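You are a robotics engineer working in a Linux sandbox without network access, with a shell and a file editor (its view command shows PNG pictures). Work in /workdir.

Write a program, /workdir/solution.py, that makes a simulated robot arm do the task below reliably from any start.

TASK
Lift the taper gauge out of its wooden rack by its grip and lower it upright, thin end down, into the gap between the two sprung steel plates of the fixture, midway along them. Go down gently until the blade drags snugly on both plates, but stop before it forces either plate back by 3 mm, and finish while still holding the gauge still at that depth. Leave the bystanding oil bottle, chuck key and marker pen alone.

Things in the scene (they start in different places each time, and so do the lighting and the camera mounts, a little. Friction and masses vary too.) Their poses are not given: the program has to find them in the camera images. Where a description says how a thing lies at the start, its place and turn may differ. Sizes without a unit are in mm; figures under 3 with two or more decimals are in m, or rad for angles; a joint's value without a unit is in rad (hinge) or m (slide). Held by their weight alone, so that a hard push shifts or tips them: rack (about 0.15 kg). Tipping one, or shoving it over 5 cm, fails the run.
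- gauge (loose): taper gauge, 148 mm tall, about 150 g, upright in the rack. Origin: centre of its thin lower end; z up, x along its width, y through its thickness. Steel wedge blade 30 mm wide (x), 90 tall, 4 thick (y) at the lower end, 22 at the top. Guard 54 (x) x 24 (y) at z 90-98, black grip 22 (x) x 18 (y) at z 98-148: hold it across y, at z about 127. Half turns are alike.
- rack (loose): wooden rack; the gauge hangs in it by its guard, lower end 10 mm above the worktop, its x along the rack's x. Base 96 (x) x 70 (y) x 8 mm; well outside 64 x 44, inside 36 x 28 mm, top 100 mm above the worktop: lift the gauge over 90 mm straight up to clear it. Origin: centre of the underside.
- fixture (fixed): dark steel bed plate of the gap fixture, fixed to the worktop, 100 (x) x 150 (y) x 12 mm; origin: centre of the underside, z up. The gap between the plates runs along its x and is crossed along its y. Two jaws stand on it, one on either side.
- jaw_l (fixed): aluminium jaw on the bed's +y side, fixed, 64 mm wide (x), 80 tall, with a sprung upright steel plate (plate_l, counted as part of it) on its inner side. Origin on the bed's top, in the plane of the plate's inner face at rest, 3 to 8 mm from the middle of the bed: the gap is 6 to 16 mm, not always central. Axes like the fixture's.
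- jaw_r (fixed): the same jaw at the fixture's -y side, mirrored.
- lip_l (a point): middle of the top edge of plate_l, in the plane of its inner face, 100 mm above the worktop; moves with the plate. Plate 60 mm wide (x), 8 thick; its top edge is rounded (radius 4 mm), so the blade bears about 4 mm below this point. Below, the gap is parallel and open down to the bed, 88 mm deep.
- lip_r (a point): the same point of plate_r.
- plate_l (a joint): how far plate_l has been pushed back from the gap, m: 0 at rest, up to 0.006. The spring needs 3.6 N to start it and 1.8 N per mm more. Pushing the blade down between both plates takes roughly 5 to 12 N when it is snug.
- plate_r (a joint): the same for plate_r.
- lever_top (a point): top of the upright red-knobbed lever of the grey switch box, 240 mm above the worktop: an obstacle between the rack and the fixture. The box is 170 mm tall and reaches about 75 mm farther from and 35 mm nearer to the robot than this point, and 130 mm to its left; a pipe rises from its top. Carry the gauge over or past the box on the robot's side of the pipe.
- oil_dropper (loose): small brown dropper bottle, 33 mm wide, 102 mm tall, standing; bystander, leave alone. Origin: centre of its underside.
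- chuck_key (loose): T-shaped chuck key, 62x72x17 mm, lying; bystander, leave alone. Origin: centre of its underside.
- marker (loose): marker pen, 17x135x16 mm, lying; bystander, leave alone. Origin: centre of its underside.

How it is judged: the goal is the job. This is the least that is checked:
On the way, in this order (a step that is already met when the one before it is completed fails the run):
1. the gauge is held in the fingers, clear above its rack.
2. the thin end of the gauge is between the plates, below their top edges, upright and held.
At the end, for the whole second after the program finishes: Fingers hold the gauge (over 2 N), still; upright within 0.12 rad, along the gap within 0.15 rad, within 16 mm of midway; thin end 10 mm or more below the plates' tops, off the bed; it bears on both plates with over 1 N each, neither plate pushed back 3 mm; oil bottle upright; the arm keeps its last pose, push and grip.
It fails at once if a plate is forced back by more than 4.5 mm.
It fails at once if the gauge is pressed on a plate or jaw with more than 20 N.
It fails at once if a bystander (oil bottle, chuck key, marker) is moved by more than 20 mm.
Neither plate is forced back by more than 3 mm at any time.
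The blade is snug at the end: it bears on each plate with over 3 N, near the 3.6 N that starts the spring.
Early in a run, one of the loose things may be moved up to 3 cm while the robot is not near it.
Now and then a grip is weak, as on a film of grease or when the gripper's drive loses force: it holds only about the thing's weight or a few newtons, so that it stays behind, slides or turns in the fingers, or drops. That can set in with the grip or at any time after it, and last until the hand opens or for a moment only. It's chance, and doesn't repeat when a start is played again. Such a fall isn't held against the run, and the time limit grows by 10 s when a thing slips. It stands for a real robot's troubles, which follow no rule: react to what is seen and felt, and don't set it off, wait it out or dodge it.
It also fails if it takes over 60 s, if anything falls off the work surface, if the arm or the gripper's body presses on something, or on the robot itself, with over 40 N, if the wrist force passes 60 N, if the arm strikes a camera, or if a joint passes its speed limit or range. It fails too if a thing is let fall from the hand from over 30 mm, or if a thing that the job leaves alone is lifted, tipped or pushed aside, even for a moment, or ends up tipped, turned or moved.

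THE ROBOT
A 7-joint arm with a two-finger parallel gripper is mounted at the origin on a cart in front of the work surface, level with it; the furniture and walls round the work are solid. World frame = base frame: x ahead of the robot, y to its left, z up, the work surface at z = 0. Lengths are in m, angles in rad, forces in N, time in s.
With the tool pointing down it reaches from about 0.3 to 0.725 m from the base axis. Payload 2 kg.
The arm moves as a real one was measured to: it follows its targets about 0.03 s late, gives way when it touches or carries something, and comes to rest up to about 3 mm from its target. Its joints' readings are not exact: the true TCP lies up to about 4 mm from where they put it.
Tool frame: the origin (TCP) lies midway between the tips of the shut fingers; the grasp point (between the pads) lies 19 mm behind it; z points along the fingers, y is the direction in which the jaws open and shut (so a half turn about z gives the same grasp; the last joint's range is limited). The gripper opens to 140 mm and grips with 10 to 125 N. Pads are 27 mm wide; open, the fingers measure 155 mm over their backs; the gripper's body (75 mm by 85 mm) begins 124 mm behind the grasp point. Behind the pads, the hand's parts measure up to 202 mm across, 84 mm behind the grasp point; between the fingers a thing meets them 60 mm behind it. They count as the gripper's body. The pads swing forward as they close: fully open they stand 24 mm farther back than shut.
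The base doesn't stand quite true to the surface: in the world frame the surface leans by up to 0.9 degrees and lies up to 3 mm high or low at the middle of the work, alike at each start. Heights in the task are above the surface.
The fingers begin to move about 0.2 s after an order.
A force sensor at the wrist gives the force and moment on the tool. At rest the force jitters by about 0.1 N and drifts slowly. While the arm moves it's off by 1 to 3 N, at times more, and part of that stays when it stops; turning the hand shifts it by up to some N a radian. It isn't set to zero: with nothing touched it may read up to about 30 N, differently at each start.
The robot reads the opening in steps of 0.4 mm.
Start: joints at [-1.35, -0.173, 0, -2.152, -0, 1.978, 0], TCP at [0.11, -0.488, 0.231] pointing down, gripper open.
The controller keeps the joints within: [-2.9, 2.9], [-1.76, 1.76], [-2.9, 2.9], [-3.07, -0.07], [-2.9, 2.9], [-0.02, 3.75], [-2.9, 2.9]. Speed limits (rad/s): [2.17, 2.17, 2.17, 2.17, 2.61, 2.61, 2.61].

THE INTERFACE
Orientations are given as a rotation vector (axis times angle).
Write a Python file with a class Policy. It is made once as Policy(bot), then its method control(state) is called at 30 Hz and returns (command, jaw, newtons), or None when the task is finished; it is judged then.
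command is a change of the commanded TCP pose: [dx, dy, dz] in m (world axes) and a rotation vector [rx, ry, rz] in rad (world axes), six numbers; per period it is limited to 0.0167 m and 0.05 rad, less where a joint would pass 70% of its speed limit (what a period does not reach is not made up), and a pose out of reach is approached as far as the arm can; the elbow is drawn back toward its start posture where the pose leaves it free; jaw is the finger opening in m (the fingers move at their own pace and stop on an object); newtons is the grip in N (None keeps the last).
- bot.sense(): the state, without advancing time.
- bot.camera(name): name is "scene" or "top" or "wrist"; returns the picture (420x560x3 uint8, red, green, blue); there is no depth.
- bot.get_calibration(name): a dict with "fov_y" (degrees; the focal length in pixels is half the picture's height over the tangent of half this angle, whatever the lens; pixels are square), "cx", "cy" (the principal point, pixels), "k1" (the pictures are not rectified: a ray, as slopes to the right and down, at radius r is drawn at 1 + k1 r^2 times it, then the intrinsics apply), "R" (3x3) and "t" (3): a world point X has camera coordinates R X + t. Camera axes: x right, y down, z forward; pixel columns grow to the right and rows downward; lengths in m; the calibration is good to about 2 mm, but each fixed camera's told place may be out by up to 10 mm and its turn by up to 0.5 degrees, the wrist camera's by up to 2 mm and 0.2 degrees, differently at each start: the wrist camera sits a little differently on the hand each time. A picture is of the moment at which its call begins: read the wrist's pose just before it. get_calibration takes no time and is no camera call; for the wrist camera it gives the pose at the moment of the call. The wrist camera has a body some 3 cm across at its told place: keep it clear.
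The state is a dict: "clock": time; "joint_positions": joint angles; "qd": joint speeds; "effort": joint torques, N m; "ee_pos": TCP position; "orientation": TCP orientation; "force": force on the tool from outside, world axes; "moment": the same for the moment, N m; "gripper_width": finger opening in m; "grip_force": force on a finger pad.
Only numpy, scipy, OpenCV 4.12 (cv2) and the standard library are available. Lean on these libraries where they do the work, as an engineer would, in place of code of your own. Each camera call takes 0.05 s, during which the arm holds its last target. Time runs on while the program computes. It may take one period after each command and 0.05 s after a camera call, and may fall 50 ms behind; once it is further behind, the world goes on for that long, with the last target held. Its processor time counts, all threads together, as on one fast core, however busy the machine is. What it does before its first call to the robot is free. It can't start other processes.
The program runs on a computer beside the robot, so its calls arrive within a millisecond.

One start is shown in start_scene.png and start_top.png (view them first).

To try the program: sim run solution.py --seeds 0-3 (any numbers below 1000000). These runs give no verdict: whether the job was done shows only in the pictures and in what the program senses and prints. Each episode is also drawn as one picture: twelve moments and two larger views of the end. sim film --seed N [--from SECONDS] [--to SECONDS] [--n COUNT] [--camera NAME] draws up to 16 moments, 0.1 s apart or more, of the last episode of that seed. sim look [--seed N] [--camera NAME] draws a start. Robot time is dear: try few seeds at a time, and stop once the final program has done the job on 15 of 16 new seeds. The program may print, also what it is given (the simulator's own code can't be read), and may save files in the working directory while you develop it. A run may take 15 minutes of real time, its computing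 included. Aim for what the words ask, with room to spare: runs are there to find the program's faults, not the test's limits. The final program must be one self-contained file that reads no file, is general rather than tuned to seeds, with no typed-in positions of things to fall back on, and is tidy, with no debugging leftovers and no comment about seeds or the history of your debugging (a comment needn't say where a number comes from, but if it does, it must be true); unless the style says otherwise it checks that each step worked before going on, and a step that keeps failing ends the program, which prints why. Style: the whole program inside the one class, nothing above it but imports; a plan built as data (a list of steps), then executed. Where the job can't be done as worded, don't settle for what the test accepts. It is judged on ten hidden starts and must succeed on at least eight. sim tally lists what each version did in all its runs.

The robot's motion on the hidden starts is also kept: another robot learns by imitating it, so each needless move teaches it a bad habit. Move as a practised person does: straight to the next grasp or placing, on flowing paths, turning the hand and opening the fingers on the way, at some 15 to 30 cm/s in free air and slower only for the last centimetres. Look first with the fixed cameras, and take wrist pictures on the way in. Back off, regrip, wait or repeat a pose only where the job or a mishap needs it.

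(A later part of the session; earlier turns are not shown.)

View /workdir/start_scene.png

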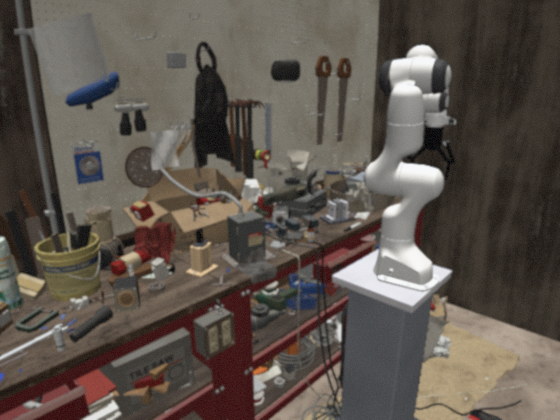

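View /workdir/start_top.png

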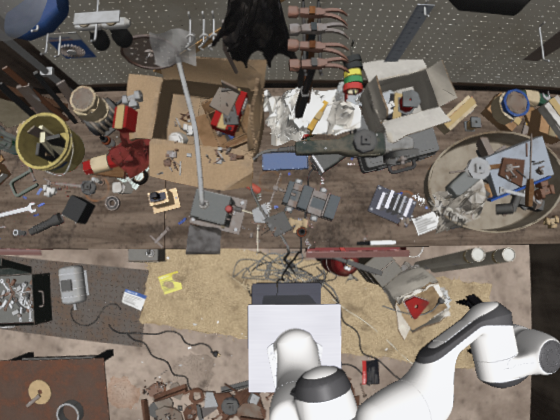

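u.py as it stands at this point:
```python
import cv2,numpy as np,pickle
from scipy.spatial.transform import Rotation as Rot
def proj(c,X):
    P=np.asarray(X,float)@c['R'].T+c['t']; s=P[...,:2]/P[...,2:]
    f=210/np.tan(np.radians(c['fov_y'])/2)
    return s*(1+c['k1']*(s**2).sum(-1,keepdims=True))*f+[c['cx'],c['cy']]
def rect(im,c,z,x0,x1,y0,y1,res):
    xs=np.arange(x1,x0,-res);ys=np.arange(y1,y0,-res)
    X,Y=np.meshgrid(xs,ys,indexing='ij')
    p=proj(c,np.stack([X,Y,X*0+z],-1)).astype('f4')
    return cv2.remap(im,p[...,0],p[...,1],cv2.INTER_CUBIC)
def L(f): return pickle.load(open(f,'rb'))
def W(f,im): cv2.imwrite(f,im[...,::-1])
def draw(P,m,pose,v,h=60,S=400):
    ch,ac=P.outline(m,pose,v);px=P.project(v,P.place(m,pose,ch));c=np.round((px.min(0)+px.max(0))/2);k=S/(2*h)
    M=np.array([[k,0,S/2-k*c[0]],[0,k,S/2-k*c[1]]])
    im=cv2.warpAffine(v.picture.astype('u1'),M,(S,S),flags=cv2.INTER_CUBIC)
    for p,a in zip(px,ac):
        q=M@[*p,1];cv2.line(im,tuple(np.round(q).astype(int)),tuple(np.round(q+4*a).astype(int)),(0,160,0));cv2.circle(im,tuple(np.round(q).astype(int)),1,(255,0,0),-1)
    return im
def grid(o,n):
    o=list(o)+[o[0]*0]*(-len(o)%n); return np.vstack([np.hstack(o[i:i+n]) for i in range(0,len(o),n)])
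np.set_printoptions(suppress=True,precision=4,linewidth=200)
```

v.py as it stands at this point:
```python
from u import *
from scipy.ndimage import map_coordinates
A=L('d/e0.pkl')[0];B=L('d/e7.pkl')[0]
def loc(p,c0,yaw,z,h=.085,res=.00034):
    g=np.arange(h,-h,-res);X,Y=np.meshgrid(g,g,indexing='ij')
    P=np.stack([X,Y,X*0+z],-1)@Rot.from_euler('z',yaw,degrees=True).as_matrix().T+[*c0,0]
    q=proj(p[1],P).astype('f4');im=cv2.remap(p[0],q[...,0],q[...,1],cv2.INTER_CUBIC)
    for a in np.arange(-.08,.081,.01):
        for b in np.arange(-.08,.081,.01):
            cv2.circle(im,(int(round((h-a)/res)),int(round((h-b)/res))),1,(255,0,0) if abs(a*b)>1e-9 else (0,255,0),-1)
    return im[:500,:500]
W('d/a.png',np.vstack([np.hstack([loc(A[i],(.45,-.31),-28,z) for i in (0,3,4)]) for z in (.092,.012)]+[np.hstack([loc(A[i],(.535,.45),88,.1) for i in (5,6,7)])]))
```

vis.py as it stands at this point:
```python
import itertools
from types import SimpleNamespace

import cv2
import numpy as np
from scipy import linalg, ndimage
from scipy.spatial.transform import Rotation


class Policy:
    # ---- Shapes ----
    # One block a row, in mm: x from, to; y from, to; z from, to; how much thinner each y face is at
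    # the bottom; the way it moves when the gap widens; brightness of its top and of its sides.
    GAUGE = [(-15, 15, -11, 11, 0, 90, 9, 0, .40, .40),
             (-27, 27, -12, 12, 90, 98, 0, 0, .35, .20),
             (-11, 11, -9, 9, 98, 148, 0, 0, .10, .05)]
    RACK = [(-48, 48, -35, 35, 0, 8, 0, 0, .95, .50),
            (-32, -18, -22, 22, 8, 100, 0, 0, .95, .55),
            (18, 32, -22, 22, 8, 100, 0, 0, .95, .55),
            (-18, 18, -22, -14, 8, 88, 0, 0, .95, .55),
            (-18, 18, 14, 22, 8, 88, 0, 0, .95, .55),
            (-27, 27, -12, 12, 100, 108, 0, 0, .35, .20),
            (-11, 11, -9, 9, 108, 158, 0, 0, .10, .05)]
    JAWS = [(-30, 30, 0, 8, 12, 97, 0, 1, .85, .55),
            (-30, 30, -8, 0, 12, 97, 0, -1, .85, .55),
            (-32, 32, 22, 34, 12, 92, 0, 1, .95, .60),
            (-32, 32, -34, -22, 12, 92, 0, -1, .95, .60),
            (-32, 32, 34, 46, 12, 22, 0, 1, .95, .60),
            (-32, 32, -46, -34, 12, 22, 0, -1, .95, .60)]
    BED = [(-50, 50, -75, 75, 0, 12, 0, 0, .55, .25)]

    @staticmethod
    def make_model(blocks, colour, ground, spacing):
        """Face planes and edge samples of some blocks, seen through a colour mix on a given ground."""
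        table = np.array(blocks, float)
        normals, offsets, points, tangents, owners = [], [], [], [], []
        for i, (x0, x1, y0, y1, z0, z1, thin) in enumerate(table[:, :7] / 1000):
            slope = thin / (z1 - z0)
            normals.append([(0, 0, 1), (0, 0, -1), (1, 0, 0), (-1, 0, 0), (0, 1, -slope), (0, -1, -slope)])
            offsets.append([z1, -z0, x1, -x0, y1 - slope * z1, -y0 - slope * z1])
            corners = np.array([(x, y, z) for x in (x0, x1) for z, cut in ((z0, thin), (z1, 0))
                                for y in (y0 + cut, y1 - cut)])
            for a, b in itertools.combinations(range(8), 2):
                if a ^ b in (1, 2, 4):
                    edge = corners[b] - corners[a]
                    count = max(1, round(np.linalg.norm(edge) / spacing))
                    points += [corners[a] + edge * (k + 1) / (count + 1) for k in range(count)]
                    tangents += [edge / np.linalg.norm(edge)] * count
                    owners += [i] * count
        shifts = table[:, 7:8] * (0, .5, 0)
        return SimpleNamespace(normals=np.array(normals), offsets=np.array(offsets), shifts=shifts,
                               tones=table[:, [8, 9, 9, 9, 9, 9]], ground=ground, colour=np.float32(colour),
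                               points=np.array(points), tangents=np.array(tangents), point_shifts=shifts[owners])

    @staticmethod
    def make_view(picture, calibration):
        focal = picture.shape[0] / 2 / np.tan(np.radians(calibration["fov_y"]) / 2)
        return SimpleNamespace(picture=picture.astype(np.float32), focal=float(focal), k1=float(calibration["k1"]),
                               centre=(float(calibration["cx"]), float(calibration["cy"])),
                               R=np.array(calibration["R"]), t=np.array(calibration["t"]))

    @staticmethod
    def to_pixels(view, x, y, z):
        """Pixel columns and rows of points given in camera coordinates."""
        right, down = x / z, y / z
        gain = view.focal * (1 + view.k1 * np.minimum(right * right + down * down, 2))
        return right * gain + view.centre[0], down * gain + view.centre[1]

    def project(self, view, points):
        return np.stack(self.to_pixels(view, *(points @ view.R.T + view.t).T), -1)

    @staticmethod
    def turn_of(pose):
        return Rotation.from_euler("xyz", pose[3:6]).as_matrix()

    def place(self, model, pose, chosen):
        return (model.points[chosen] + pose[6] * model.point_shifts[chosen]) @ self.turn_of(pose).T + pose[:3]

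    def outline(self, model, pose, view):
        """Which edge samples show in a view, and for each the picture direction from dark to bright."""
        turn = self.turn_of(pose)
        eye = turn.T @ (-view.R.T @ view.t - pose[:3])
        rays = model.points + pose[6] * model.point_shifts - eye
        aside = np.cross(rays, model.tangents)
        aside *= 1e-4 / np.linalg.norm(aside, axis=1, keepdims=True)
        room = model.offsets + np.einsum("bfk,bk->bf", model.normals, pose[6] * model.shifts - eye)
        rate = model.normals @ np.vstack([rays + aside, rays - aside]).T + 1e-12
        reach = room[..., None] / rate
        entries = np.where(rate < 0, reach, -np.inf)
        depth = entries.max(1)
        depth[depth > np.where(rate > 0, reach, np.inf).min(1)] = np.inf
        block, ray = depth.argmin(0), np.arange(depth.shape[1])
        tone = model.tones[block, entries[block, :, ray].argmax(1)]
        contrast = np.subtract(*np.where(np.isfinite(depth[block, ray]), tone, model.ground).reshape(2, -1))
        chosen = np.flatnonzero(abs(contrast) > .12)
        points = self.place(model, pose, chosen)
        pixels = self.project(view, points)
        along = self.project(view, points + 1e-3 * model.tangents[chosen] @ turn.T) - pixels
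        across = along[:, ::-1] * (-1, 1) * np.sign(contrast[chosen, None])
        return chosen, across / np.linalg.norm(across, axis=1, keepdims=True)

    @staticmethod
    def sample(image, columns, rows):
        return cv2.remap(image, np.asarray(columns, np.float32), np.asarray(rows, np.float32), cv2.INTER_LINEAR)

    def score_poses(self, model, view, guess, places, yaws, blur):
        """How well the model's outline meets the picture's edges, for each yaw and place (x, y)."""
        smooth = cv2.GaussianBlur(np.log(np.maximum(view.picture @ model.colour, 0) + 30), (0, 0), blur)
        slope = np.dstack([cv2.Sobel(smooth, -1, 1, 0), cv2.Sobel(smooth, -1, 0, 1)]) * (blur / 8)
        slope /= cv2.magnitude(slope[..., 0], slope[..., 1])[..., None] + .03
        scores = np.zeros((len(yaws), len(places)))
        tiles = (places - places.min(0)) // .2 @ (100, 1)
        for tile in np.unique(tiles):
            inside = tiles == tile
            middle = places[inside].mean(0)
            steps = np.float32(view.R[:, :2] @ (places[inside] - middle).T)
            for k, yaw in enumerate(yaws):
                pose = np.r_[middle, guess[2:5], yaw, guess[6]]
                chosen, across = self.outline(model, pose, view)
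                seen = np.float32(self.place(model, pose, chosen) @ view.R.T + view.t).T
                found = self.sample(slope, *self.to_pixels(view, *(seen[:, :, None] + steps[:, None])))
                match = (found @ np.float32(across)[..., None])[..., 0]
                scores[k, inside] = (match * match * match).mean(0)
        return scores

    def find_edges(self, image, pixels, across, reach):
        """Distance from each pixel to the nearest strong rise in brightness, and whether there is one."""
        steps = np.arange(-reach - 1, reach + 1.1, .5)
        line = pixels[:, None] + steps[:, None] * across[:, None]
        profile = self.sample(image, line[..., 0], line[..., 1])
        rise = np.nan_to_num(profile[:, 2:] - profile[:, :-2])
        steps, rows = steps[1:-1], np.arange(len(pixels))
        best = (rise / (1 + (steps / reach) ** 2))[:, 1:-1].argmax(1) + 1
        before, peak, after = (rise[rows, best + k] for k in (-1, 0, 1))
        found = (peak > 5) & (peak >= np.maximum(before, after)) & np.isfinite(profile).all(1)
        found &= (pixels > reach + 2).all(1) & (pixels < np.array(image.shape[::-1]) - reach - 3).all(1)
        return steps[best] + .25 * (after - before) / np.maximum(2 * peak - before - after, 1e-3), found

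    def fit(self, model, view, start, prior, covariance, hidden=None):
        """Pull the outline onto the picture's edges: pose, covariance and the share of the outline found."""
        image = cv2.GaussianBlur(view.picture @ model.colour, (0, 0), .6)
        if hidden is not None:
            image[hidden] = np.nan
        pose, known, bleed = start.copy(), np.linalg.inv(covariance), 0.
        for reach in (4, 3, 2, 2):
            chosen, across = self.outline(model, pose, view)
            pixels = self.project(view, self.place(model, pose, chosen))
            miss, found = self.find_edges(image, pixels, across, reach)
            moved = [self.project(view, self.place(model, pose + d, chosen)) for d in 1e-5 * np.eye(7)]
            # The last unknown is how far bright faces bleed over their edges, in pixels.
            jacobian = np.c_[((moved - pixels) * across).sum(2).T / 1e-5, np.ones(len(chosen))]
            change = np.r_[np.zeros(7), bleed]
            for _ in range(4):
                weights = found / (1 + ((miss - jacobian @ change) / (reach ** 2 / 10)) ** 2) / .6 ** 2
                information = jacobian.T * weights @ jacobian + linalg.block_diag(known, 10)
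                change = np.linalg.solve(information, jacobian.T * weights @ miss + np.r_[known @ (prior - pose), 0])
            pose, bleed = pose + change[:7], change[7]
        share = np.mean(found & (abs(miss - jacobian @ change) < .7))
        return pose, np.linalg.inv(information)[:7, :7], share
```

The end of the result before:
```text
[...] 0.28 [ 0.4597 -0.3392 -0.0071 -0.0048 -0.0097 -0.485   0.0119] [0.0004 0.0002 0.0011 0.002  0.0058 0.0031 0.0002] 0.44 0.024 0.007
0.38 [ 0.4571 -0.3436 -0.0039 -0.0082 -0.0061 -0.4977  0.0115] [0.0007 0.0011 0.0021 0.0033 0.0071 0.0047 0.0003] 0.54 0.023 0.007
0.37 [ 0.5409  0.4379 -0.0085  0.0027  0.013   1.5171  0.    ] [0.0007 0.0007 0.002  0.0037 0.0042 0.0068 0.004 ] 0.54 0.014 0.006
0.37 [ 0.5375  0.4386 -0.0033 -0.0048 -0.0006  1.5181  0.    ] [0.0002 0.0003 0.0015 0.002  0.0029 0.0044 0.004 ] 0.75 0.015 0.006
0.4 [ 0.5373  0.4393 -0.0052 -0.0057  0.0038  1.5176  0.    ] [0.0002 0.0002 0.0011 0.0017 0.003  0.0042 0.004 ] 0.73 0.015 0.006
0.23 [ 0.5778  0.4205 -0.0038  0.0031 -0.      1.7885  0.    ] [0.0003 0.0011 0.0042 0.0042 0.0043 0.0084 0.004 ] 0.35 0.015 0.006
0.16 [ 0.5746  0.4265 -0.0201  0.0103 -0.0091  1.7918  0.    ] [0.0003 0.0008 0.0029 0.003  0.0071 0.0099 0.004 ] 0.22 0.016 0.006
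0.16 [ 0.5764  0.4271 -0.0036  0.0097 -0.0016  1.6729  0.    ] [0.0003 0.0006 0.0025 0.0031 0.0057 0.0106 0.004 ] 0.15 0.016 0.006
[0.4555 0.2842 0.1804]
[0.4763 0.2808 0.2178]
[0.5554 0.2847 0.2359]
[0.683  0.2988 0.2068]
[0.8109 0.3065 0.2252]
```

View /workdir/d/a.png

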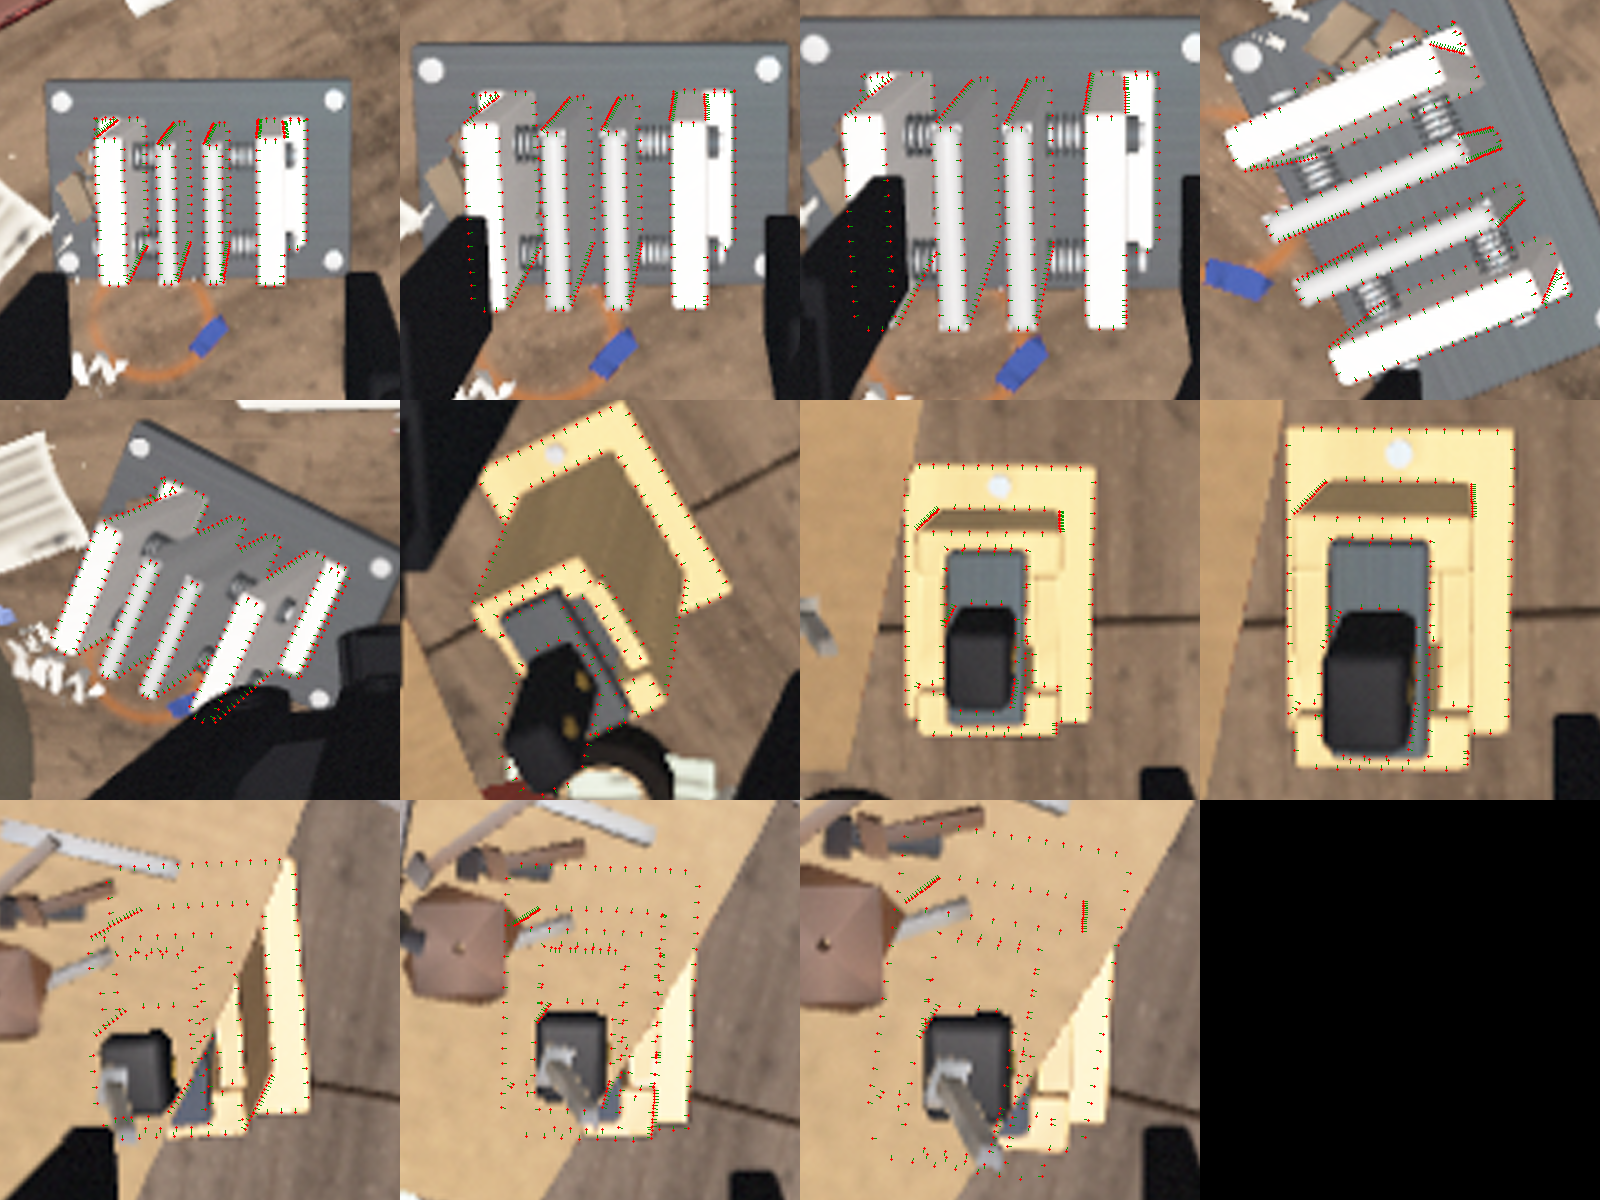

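```bash
cd /workdir; python3 - <<'E'
s=open('vis.py').read()
s=s.replace("""        aside *= 1e-4 / np""","""        broadside = np.linalg.norm(aside, axis=1) > .35 * np.linalg.norm(rays, axis=1)
        aside *= 1e-4 / np""").replace("np.flatnonzero(abs(contrast) > .12)","np.flatnonzero(broadside & (abs(contrast) > .12))").replace(".85, .55",".85, .45").replace("12, 22, 0, 1","12, 20, 0, 1").replace("12, 22, 0, -1","12, 20, 0, -1")
open('vis.py','w').write(s)
E
cat > mot1.py <<'E'

    def __init__(self, bot):
        cv2.setNumThreads(1)
        self.bot=bot
        self.rack_m=self.make_model(self.RACK,(.7,.5,-.2),.38,.006); self.jaws_m=self.make_model(self.JAWS,(.2,.3,.5),.4,.005)
        self.state=bot.sense(); self.target=self.state['ee_pos'].copy(); self.turn=Rotation.from_rotvec(self.state['orientation'])
        self.jaw=.14; self.g=self.run(); self.log=[]; self.pics=[]
    def control(self,state):
        self.state=state; self.log.append((state,self.target.copy()))
        c=next(self.g,None)
        if c is None:
            import pickle; pickle.dump((self.pics,self.log),open('d/m.pkl','wb'))
        return c
    def cmd(self,p,R):
        c=np.r_[p-self.target,(R*self.turn.inv()).as_rotvec()]; self.target=p.copy(); self.turn=R
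        return c,self.jaw,60
    def go(s,p,yaw,v=0.25,wait=0):
        p=np.array(p);p0=s.target.copy();R0=s.turn;R1=Rotation.from_euler('xz',[np.pi,yaw]);rv=(R1*R0.inv()).as_rotvec()
        n=int(30*max(np.linalg.norm(p-p0)/v*1.5,np.linalg.norm(rv)*1.5,.4))
        for i in range(1,n+1+wait):
            t=min(i/n,1);a=t*t*(3-2*t)
            yield s.cmd(p0+a*(p-p0),Rotation.from_rotvec(a*rv)*R0)
    def pic(s,n='wrist'):
        st=s.bot.sense();c=s.bot.get_calibration(n);s.pics.append((s.bot.camera(n),c,st)); return s.make_view(*s.pics[-1][:2])
    def run(s):
        r=[.5373,.439];ry=1.518;f=[.458,-.340];fy=-.482
        yield from s.go([.39,-.1,.28],0); yield from s.go([.39,.3,.28],1.2); s.pic()
        yield from s.go([.45,.38,.28],ry); s.pic(); s.jaw=.05
        yield from s.go([*r,.24],ry); s.pic()
        yield from s.go([*r,.113],ry,.1,8)
        yield from s.go(s.target+[*r,.113]-s.state['ee_pos'],ry,.1,3); s.pic();s.jaw=0
        yield from s.go(s.target,ry,.1,12); s.pic()
        yield from s.go(s.target+[0,0,.06],ry,.1); s.pic()
        yield from s.go([*r,.3],ry); s.pic()
        yield from s.go([.39,.3,.32],1.); s.pic()
        yield from s.go([.41,-.1,.32],0); s.pic()
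        yield from s.go([.45,-.25,.29],fy); s.pic()
        yield from s.go([*f,.24],fy,.2,8); s.pic()
        yield from s.go(s.target+[*f,.215]-s.state['ee_pos'],fy,.1,8); s.pic()
        for i in range(100):
            yield s.cmd(s.target-[0,0,.0005],s.turn)
            if i%25==24: s.pic()
        for i in range(50):
            yield s.cmd(s.target-[0,0,.00025],s.turn)
        yield from s.go(s.target,fy,.1,12); s.pic()
        n=np.array([-np.sin(fy),np.cos(fy),0])
        for d in (1,-1,-1,1): yield from s.go(s.target+n*d*.001,fy,.1,6)
E
cat vis.py mot1.py > p2.py; sim run p2.py --seeds 0
cat > v.py <<'E'
from u import *
P,lg=L('d/m.pkl')
W('d/a.png',grid([cv2.resize(p[0][135:295,180:340],(400,400),interpolation=cv2.INTER_CUBIC) for p in P[3:]]+[cv2.resize(p[0][100:400,50:350],(400,400)) for p in P[:2]],4))
R=Rot.from_euler('z',-.482).as_matrix()
t0=P[3][2]['clock']
for st,p in lg[::2]:
  if t0<st['clock']<t0+1.6: print('%.2f'%st['clock'],np.round((st['ee_pos']-p)*1e3,1),np.round(st['force'],2),st['gripper_width'],st['grip_force'])
s0=P[11][2]
for st,p in lg[::3]:
  if st['clock']>s0['clock']-.3: print('%.2f'%st['clock'],np.round((p-[.458,-.34,0])@R*1e3,1),np.round((st['ee_pos']-[.458,-.34,0])@R*1e3,2),np.round((st['force']-s0['force'])@R,2),np.round((st['moment']-s0['moment'])@R,3),st['gripper_width'],round(st['grip_force'],1))
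E
python3 v.py
```

View /workdir/d/a.png

```text
seed 0: ran (28.18 s)
  peaks (forces smoothed over 0.04 s; joint_speed as a share of its limit): {'wrist_N': 5.0, 'joint_speed': 0.53}
seed 0 drawn, picture: /workdir/pics/film_11_0.png
1 run
9.47 [-0.3 -2.7  0.1] [ -3.06 -12.22  -7.72] 0.049875 0.0
9.53 [-0.3 -2.6  0.2] [ -2.86 -12.18  -8.03] 0.049875 0.0
9.60 [-0.3 -2.6  0.2] [ -2.94 -12.16  -7.55] 0.049875 0.0
9.67 [-0.3 -2.5  0.1] [ -3.41 -12.31  -7.83] 0.03591 0.0
9.73 [-0.4 -2.5  0.1] [ -4.44 -12.22  -6.92] 0.019152 0.7927232980728149
9.80 [-0.4 -2.1  0.4] [ -3.13 -11.83  -9.06] 0.016758 58.31810116767883
9.87 [-0.4 -2.1  0.2] [ -3.3  -12.03  -8.22] 0.016758 58.41584086418152
9.93 [-0.4 -2.2  0.2] [ -3.8  -12.01  -6.94] 0.016758 58.583484292030334
10.00 [-0.4 -2.1  0.2] [ -3.56 -12.3   -6.83] 0.016758 58.58321249485016
10.07 [-0.4 -2.1  0.2] [ -3.78 -12.5   -6.59] 0.016758 58.58737349510193
10.13 [-0.4 -2.1  0.2] [ -3.69 -12.55  -6.67] 0.016758 58.59059393405914
10.20 [-0.4 -2.1  0.2] [ -3.93 -12.54  -6.46] 0.016758 58.59334409236908
10.32 [-0.3 -2.1 -0.8] [ -4.03 -12.77  -7.71] 0.016758 58.49962592124939
10.38 [ 0.  -2.1 -3.3] [ -3.49 -12.25 -10.18] 0.016758 58.34793269634247
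10.45 [ 0.8 -1.8 -5.6] [ -3.21 -11.34 -11.35] 0.016758 58.346378803253174
10.52 [ 1.2 -1.6 -6.3] [ -2.86 -12.24 -10.79] 0.016758 58.34671497344971
10.58 [ 1.1 -1.5 -5.4] [ -3.05 -12.15  -9.43] 0.016758 58.34699034690857
10.65 [ 0.8 -1.6 -4.1] [ -2.39 -12.77  -8.69] 0.016758 58.34814190864563
10.72 [ 0.6 -1.7 -3.4] [ -3.08 -12.53  -7.59] 0.016758 58.34813833236694
10.78 [ 0.5 -1.8 -3.4] [ -4.33 -12.9   -9.26] 0.016758 58.347827196121216
10.85 [ 0.6 -1.8 -3.6] [ -3.61 -12.64 -10.17] 0.016758 58.34756255149841
10.92 [ 0.7 -1.8 -3.4] [ -2.13 -12.39  -9.83] 0.016758 58.34753930568695
18.15 [ -0.7   0.4 215.9] [ -1.39  -0.99 212.25] [-0.54 -0.33 -2.18] [0.013 0.008 0.001] 0.016758 58.3
18.25 [ -0.7   0.4 215.9] [ -0.46  -0.85 213.81] [-0.8  -1.14 -0.23] [ 0.011 -0.024  0.011] 0.016758 58.3
18.35 [ -0.7   0.4 215.9] [ -0.08  -0.78 215.19] [-0.27 -0.42  0.27] [0.013 0.021 0.006] 0.016758 58.3
18.50 [ -0.7   0.4 214.9] [ -0.47  -0.69 214.92] [-0.23 -0.82  0.26] [ 0.008 -0.006 -0.   ] 0.016758 58.3
18.60 [ -0.7   0.4 213.4] [ -1.34  -0.34 213.79] [-1.17 -0.19  0.25] [0.02  0.003 0.003] 0.016758 58.3
18.70 [ -0.7   0.4 211.9] [ -1.85  -0.29 212.06] [-0.33 -0.16 -0.27] [0.018 0.035 0.01 ] 0.016758 58.3
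18.80 [ -0.7   0.4 210.4] [ -1.48  -0.41 210.49] [-0.77  0.17 -0.18] [0.008 0.001 0.011] 0.016758 58.3
18.90 [ -0.7   0.4 208.9] [ -1.55  -0.31 209.01] [-0.23 -0.13 -0.15] [ 0.02   0.007 -0.001] 0.016758 58.3
19.00 [ -0.7   0.4 207.4] [ -1.58  -0.24 207.59] [-0.26 -0.94 -0.09] [0.008 0.01  0.   ] 0.016758 58.3
19.10 [ -0.7   0.4 205.9] [ -1.57  -0.24 206.08] [-0.22 -0.26  0.14] [ 0.018 -0.002  0.006] 0.016758 58.3
19.20 [ -0.7   0.4 204.4] [ -1.56  -0.22 204.53] [-0.69 -0.29  0.27] [0.017 0.011 0.005] 0.016758 58.3
19.35 [ -0.7   0.4 202.9] [ -1.52  -0.21 202.61] [-0.66 -0.4  -0.59] [0.004 0.021 0.008] 0.016758 58.3
19.45 [ -0.7   0.4 201.4] [ -1.5   -0.13 201.82] [-1.01 -0.15  0.26] [0.025 0.012 0.014] 0.016758 58.3
19.55 [ -0.7   0.4 199.9] [ -1.59  -0.07 200.27] [-0.42 -0.08 -0.32] [0.034 0.012 0.015] 0.016758 58.3
19.65 [ -0.7   0.4 198.4] [ -1.55  -0.11 198.43] [-0.63  0.35  0.27] [0.026 0.016 0.009] 0.016758 58.3
19.75 [ -0.7   0.4 196.9] [ -1.48  -0.08 196.94] [-0.72 -0.36  0.25] [0.022 0.014 0.012] 0.016758 58.3
19.85 [ -0.7   0.4 195.4] [ -1.51  -0.02 195.6 ] [-0.69 -0.52 -0.2 ] [0.013 0.01  0.008] 0.016758 58.3
19.95 [ -0.7   0.4 193.9] [ -1.53   0.   194.12] [-0.55 -0.64  0.4 ] [0.013 0.016 0.006] 0.016758 58.3
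20.05 [ -0.7   0.4 192.4] [ -1.51   0.01 192.54] [-0.67 -0.36 -0.32] [0.025 0.017 0.012] 0.016758 58.3
20.15 [ -0.7   0.4 190.9] [ -1.49   0.04 191.02] [-0.13 -0.29  0.41] [0.023 0.013 0.009] 0.016758 58.3
20.30 [ -0.7   0.4 189.4] [ -1.45   0.06 189.66] [-0.53 -0.11  0.36] [0.013 0.005 0.003] 0.016758 58.3
20.40 [ -0.7   0.4 187.9] [ -1.52   0.15 188.38] [-0.55 -0.33  0.37] [0.016 0.011 0.009] 0.016758 58.3
20.50 [ -0.7   0.4 186.4] [ -1.54   0.12 186.52] [-0.28 -0.33 -0.25] [0.016 0.007 0.011] 0.016758 58.3
20.60 [ -0.7   0.4 184.9] [ -1.45   0.11 184.9 ] [ 0.14  0.06 -0.03] [0.018 0.002 0.007] 0.016758 58.3
20.70 [ -0.7   0.4 183.4] [ -1.45   0.17 183.57] [-0.18  0.14 -0.37] [0.015 0.007 0.011] 0.016758 58.3
20.80 [ -0.7   0.4 181.9] [ -1.49   0.21 182.14] [-0.45 -0.34  0.25] [0.015 0.019 0.012] 0.016758 58.3
20.90 [ -0.7   0.4 180.4] [ -1.48   0.22 180.57] [-0.52 -0.29 -0.36] [0.01  0.016 0.003] 0.016758 58.3
21.00 [ -0.7   0.4 178.9] [ -1.45   0.24 179.03] [-0.85 -0.55  0.16] [0.016 0.01  0.008] 0.016758 58.3
21.15 [ -0.7   0.4 177.4] [ -1.42   0.25 177.41] [-0.44  0.08  0.17] [0.013 0.015 0.006] 0.016758 58.3
21.25 [ -0.7   0.4 175.9] [ -1.45   0.33 176.42] [-0.14  0.02  0.5 ] [0.02  0.013 0.011] 0.016758 58.3
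21.35 [ -0.7   0.4 174.4] [ -1.52   0.35 174.66] [-0.64 -0.24  0.4 ] [0.02  0.017 0.014] 0.016758 58.3
21.45 [ -0.7   0.4 172.9] [ -1.44   0.33 172.91] [-0.51 -0.    0.01] [0.025 0.023 0.017] 0.016758 58.3
21.55 [ -0.7   0.4 171.4] [ -1.4    0.36 171.52] [-1.33  0.13 -0.05] [0.021 0.008 0.013] 0.016758 58.3
21.65 [ -0.7   0.4 169.9] [ -1.44   0.4  170.16] [-0.81  0.51 -0.13] [0.014 0.017 0.005] 0.016758 58.3
21.75 [ -0.7   0.4 168.4] [ -1.46   0.42 168.62] [-0.92  0.78 -0.14] [0.032 0.013 0.006] 0.016758 58.3
21.85 [ -0.7   0.4 166.9] [ -1.43   0.43 167.05] [0.07 0.28 0.63] [0.015 0.01  0.012] 0.016758 58.3
22.00 [ -0.7   0.4 165.7] [ -1.39   0.48 165.18] [-0.93  0.06  0.35] [0.068 0.028 0.009] 0.016758 58.3
22.10 [ -0.7   0.4 164.9] [ -1.34   0.57 164.94] [-0.67 -0.16  0.53] [0.019 0.006 0.007] 0.016758 58.3
22.20 [ -0.7   0.4 164.2] [ -1.41   0.55 164.4 ] [-0.6   0.08  0.07] [ 0.073  0.019 -0.002] 0.016758 58.3
22.30 [ -0.7   0.4 163.4] [ -1.43   0.66 163.47] [-0.78  0.4   0.06] [0.051 0.013 0.004] 0.016758 58.3
22.40 [ -0.7   0.4 162.7] [ -1.37   0.72 162.61] [-0.88  0.33  0.2 ] [0.108 0.019 0.01 ] 0.016758 58.3
22.50 [ -0.7   0.4 161.9] [ -1.35   0.77 161.97] [-0.63  0.23  0.38] [0.084 0.015 0.011] 0.016758 58.3
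22.60 [ -0.7   0.4 161.2] [ -1.31   0.78 161.49] [-0.93  0.18  1.07] [ 0.104  0.074 -0.005] 0.016758 58.3
22.70 [ -0.7   0.4 160.4] [ -1.29   0.78 161.23] [-0.78  0.25  1.51] [ 0.103  0.089 -0.014] 0.016758 58.4
22.80 [ -0.7   0.4 159.7] [ -1.25   0.79 160.92] [-0.84  0.38  2.31] [ 0.12   0.143 -0.027] 0.016758 58.5
22.90 [ -0.7   0.4 158.9] [ -1.21   0.79 160.65] [-0.96  0.39  3.36] [ 0.134  0.187 -0.032] 0.016758 58.7
23.00 [ -0.7   0.4 158.2] [ -1.18   0.79 160.4 ] [-1.07  0.12  4.32] [ 0.142  0.233 -0.04 ] 0.016758 58.8
23.10 [ -0.7   0.4 157.4] [ -1.14   0.78 160.05] [-1.22  0.27  4.69] [ 0.124  0.222 -0.041] 0.016758 58.8
23.20 [ -0.7   0.4 156.7] [ -1.04   0.74 159.37] [-1.56  0.07  4.87] [ 0.129  0.222 -0.045] 0.016758 58.8
23.30 [ -0.7   0.4 155.9] [ -0.94   0.75 158.64] [-1.11  0.28  5.14] [ 0.132  0.209 -0.042] 0.016758 58.8
23.40 [ -0.7   0.4 155.2] [ -0.87   0.76 158.01] [-0.98  0.19  5.2 ] [ 0.14   0.188 -0.042] 0.016758 58.8
23.50 [ -0.7   0.4 154.4] [ -0.81   0.76 157.39] [-1.11  0.53  5.14] [ 0.143  0.177 -0.043] 0.016758 58.8
23.60 [ -0.7   0.4 153.7] [ -0.75   0.77 156.73] [-0.59  0.34  5.43] [ 0.136  0.163 -0.051] 0.016758 58.8
23.70 [ -0.7   0.4 153.4] [ -0.68   0.78 156.16] [-1.06 -0.2   5.7 ] [ 0.145  0.167 -0.046] 0.016758 58.9
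23.80 [ -0.7   0.4 153.4] [ -0.67   0.77 156.1 ] [-0.84 -0.09  5.34] [ 0.138  0.17  -0.048] 0.016758 58.9
23.90 [ -0.7   0.4 153.4] [ -0.67   0.77 156.09] [-0.86  0.04  5.36] [ 0.134  0.173 -0.041] 0.016758 58.9
24.00 [ -0.7   0.4 153.4] [ -0.67   0.77 156.09] [-0.99 -0.27  5.33] [ 0.137  0.178 -0.048] 0.016758 58.9
24.10 [ -0.7   0.4 153.4] [ -0.67   0.77 156.09] [-0.83 -0.21  5.43] [ 0.139  0.17  -0.048] 0.016758 58.9
24.20 [ -0.7   0.4 153.4] [ -0.68   0.77 156.08] [-0.79 -0.05  5.56] [ 0.144  0.177 -0.056] 0.016758 58.9
24.30 [ -0.7   0.4 153.4] [ -0.68   0.76 156.08] [-0.69 -0.17  5.56] [ 0.143  0.182 -0.048] 0.016758 58.9
24.40 [ -0.7   0.4 153.4] [ -0.67   0.77 156.09] [-0.81 -0.19  5.46] [ 0.137  0.179 -0.051] 0.016758 58.9
24.55 [ -0.7   0.5 153.4] [ -0.67   0.77 156.09] [-0.64 -0.15  5.46] [ 0.131  0.183 -0.047] 0.016758 58.9
24.65 [ -0.7   0.8 153.4] [ -0.66   0.85 156.08] [-1.24 -0.4   5.9 ] [ 0.067  0.204 -0.048] 0.016758 58.9
24.75 [ -0.7   1.2 153.4] [ -0.64   0.97 156.08] [-1.27 -0.71  5.62] [-0.035  0.224 -0.051] 0.016758 58.9
24.85 [ -0.7   1.4 153.4] [ -0.63   1.06 156.08] [-1.21 -0.72  5.51] [-0.092  0.234 -0.048] 0.016758 59.0
24.95 [ -0.7   1.4 153.4] [ -0.63   1.07 156.07] [-1.01 -0.67  5.47] [-0.095  0.237 -0.042] 0.016758 59.0
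25.05 [ -0.7   1.4 153.4] [ -0.63   1.06 156.08] [-0.95 -0.62  5.62] [-0.087  0.227 -0.047] 0.016758 59.0
25.15 [ -0.7   1.4 153.4] [ -0.63   1.05 156.08] [-1.09 -0.66  5.49] [-0.08   0.227 -0.052] 0.016758 59.0
25.25 [ -0.7   1.1 153.4] [ -0.65   0.96 156.07] [-0.79 -0.58  5.64] [ 0.015  0.21  -0.038] 0.016758 59.0
25.35 [ -0.7   0.7 153.4] [ -0.66   0.83 156.07] [-1.35 -0.28  5.64] [ 0.15   0.185 -0.038] 0.016758 59.0
25.45 [ -0.7   0.4 153.4] [ -0.67   0.74 156.08] [-0.97  0.19  5.65] [ 0.222  0.163 -0.03 ] 0.016758 58.9
25.55 [ -0.7   0.4 153.4] [ -0.67   0.73 156.08] [-0.88 -0.12  5.61] [ 0.226  0.172 -0.038] 0.016758 58.9
25.65 [ -0.7   0.4 153.4] [ -0.67   0.75 156.08] [-0.88  0.13  5.7 ] [ 0.209  0.174 -0.041] 0.016758 58.9
25.75 [ -0.7   0.4 153.4] [ -0.67   0.73 156.07] [-0.93  0.03  5.85] [ 0.221  0.174 -0.039] 0.016758 58.9
25.85 [ -0.7   0.1 153.4] [ -0.68   0.64 156.07] [-0.89  0.27  5.75] [ 0.308  0.159 -0.034] 0.016758 58.9
25.95 [ -0.7  -0.3 153.4] [ -0.69   0.5  156.08] [-0.87  0.83  5.77] [ 0.43   0.131 -0.03 ] 0.016758 58.9
26.05 [ -0.7  -0.6 153.4] [ -0.7    0.4  156.08] [-0.82  0.9   5.87] [ 0.516  0.118 -0.028] 0.016758 58.9
26.15 [ -0.7  -0.6 153.4] [ -0.7    0.39 156.08] [-0.76  0.72  5.7 ] [ 0.512  0.119 -0.032] 0.016758 58.9
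26.25 [ -0.7  -0.6 153.4] [ -0.7    0.4  156.08] [-0.67  1.03  5.81] [ 0.505  0.126 -0.03 ] 0.016758 58.9
26.35 [ -0.7  -0.5 153.4] [ -0.7    0.41 156.08] [-0.65  0.83  5.79] [ 0.482  0.127 -0.026] 0.016758 58.9
26.45 [ -0.7  -0.2 153.4] [ -0.68   0.51 156.08] [-0.85  0.43  5.76] [ 0.369  0.155 -0.035] 0.016758 58.9
26.55 [ -0.7   0.2 153.4] [ -0.66   0.64 156.08] [-0.9  -0.01  5.57] [ 0.24   0.202 -0.034] 0.016758 58.9
26.65 [ -0.7   0.4 153.4] [ -0.64   0.74 156.08] [-0.98 -0.13  5.84] [ 0.146  0.233 -0.043] 0.016758 59.0
26.75 [ -0.7   0.4 153.4] [ -0.64   0.74 156.08] [-1.09 -0.15  5.82] [ 0.132  0.233 -0.033] 0.016758 59.0
26.85 [ -0.7   0.4 153.4] [ -0.65   0.74 156.08] [-1.36 -0.16  5.93] [ 0.134  0.226 -0.033] 0.016758 59.0
```

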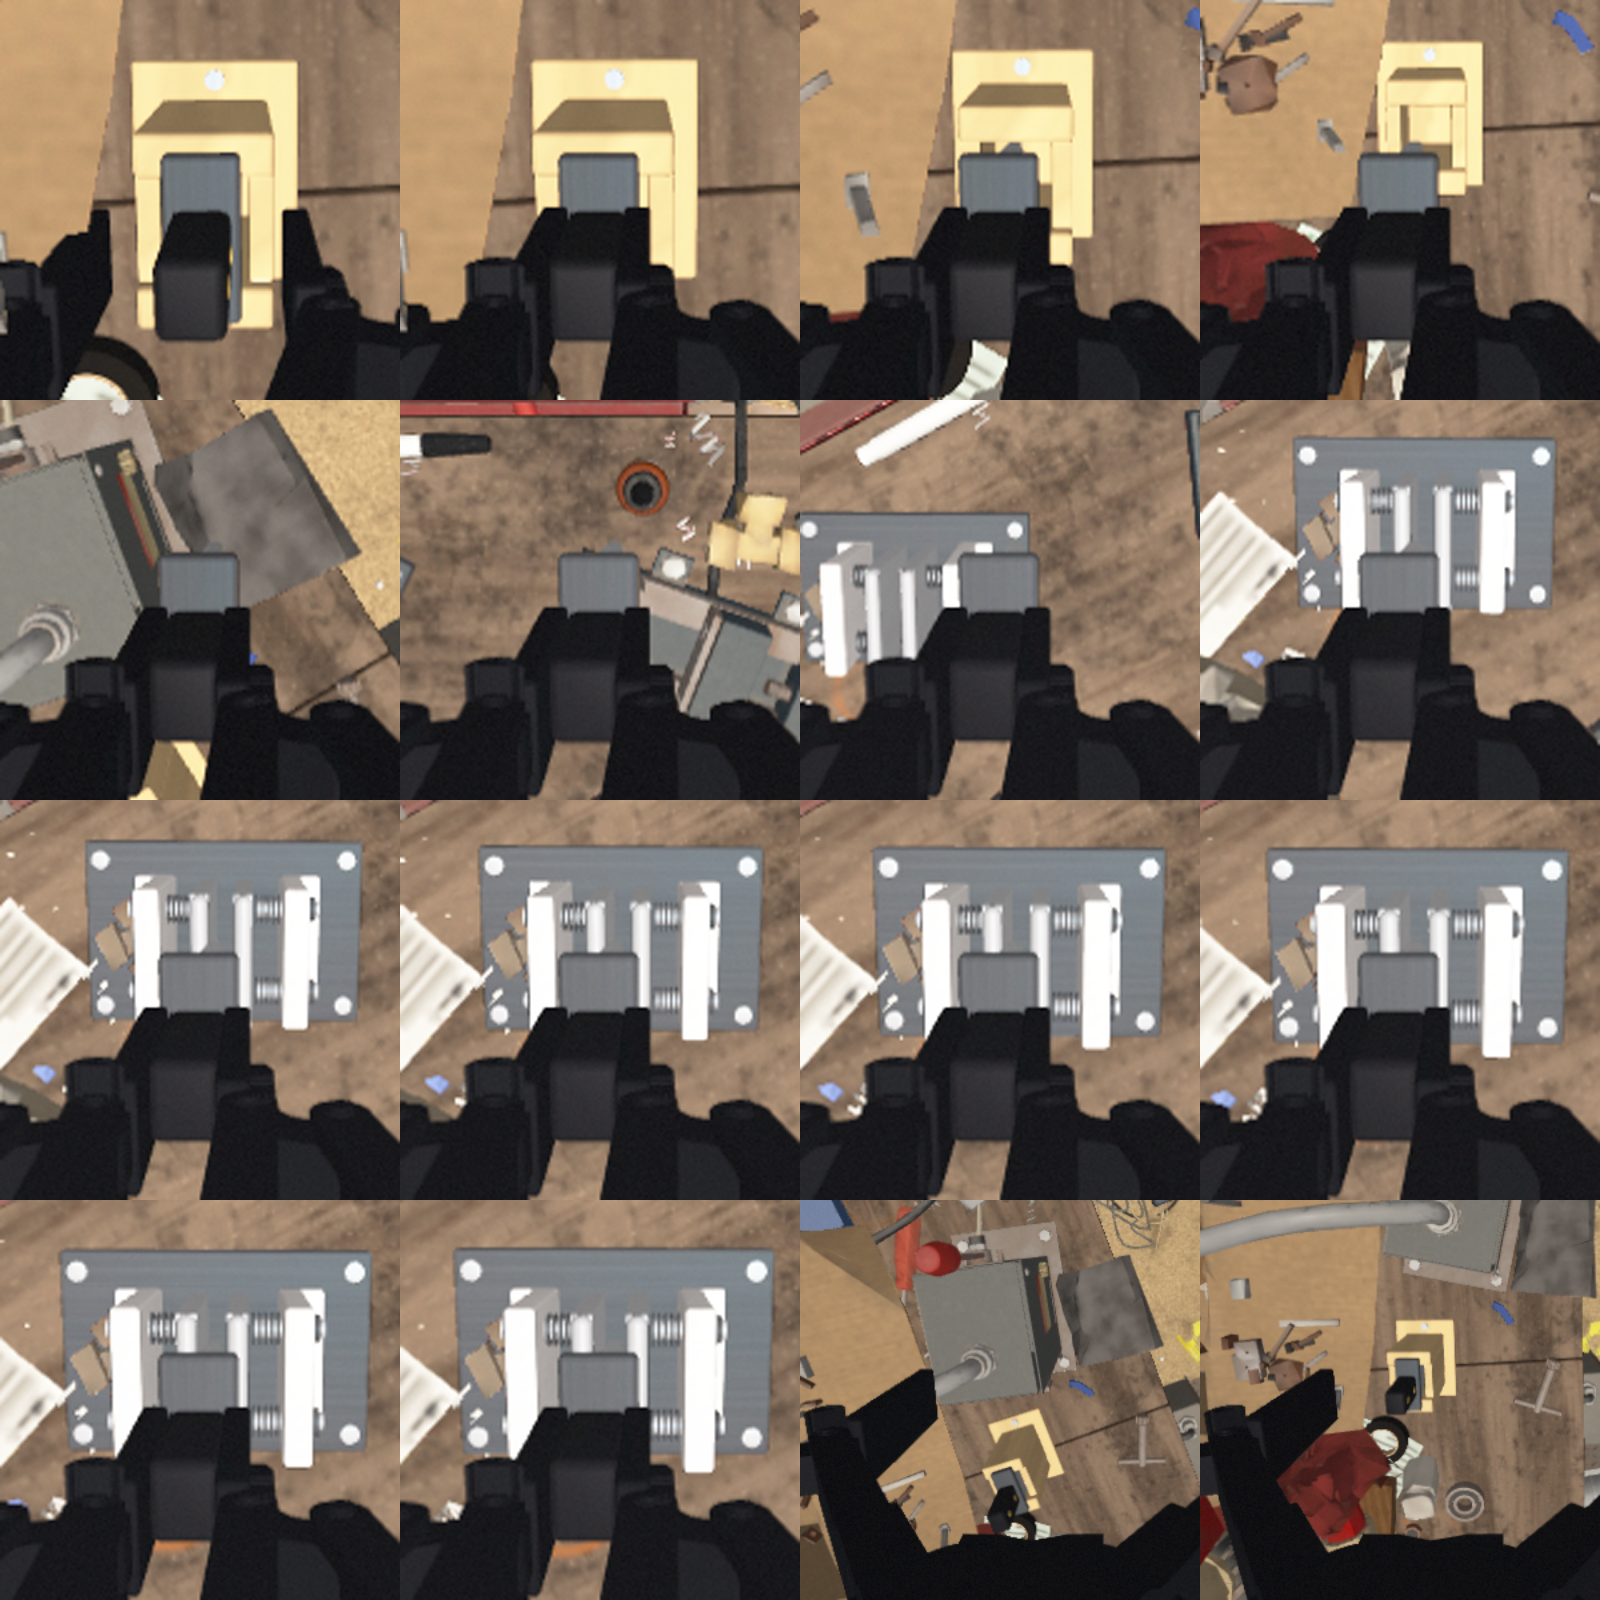

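```bash
cd /workdir; ls; cat > t3.py <<'E'
from u import *; from vis import *; import time
P=Policy()
A=L('d/m.pkl')[0]
m=P.make_model(P.GAUGE,(.33,.33,.33),.7,.003)
o=[]
for p in [A[i] for i in (5,6,8,11)]:
    v=P.make_view(*p[:2]);st=p[2];H=Rot.from_rotvec(st['orientation']).as_matrix()@np.diag([1,-1,-1])
    v.t=v.t+v.R@st['ee_pos'];v.R=v.R@H;v.picture=255*(v.picture/255)**.5
    o.append(draw(P,m,np.r_[0,0,-.108,0,0,0,0],v,50,700))
W('d/a.png',grid(o,2))
print(A[8][0][185:280,252:260].mean((1,2)).round())
print(A[11][0][185:280,252:260].mean((1,2)).round())
E
python3 t3.py
```

View /workdir/d/a.png

```text
d
lk
mot1.py
p0.py
p1.py
p1.tmpl
p2.py
pics
start_scene.png
start_top.png
t1.py
t2.py
u.py
v.py
vis.py
[ 97. 104. 108. 111. 112. 117. 120. 120. 116. 100.  84.  73.  83. 106. 115. 123. 122. 122. 122. 122. 122. 122. 122. 122. 122. 121. 122. 121. 121. 121. 121. 121. 121. 114.  82.  25.  24.  24.  25.
  25.  26.  25.  26.  26.  25.  25.  24.  26.  26.  25.  25.  26.  25.  28.  34.  39.  43.  47.  52.  56.  56.  55.  55.  55.  54.  54.  53.  54.  52.  52.  51.  51.  49.  49.  50.  49.  49.  49.
  48.  48.  48.  48.  47.  46.  45.  42.  58.  91. 110. 116. 117. 113. 111. 110. 108.]
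[176. 176. 177. 176. 174. 174. 173. 174. 174. 172. 155.  88.  90. 112. 119. 125. 124. 125. 124. 124. 125. 124. 124. 124. 124. 124. 124. 124. 124. 124. 123. 123. 123. 116.  84.  26.  28.  27.  27.
  27.  27.  27.  28.  27.  28.  27.  27.  28.  27.  28.  27.  27.  29.  31.  37.  41.  45.  48.  53.  55.  55.  55.  54.  54.  54.  52.  53.  52.  51.  52.  51.  50.  51.  50.  49.  49.  48.  49.
  48.  47.  48.  48.  46.  47.  46.  41.  82. 122. 131. 130. 130. 131. 132. 131. 128.]
```

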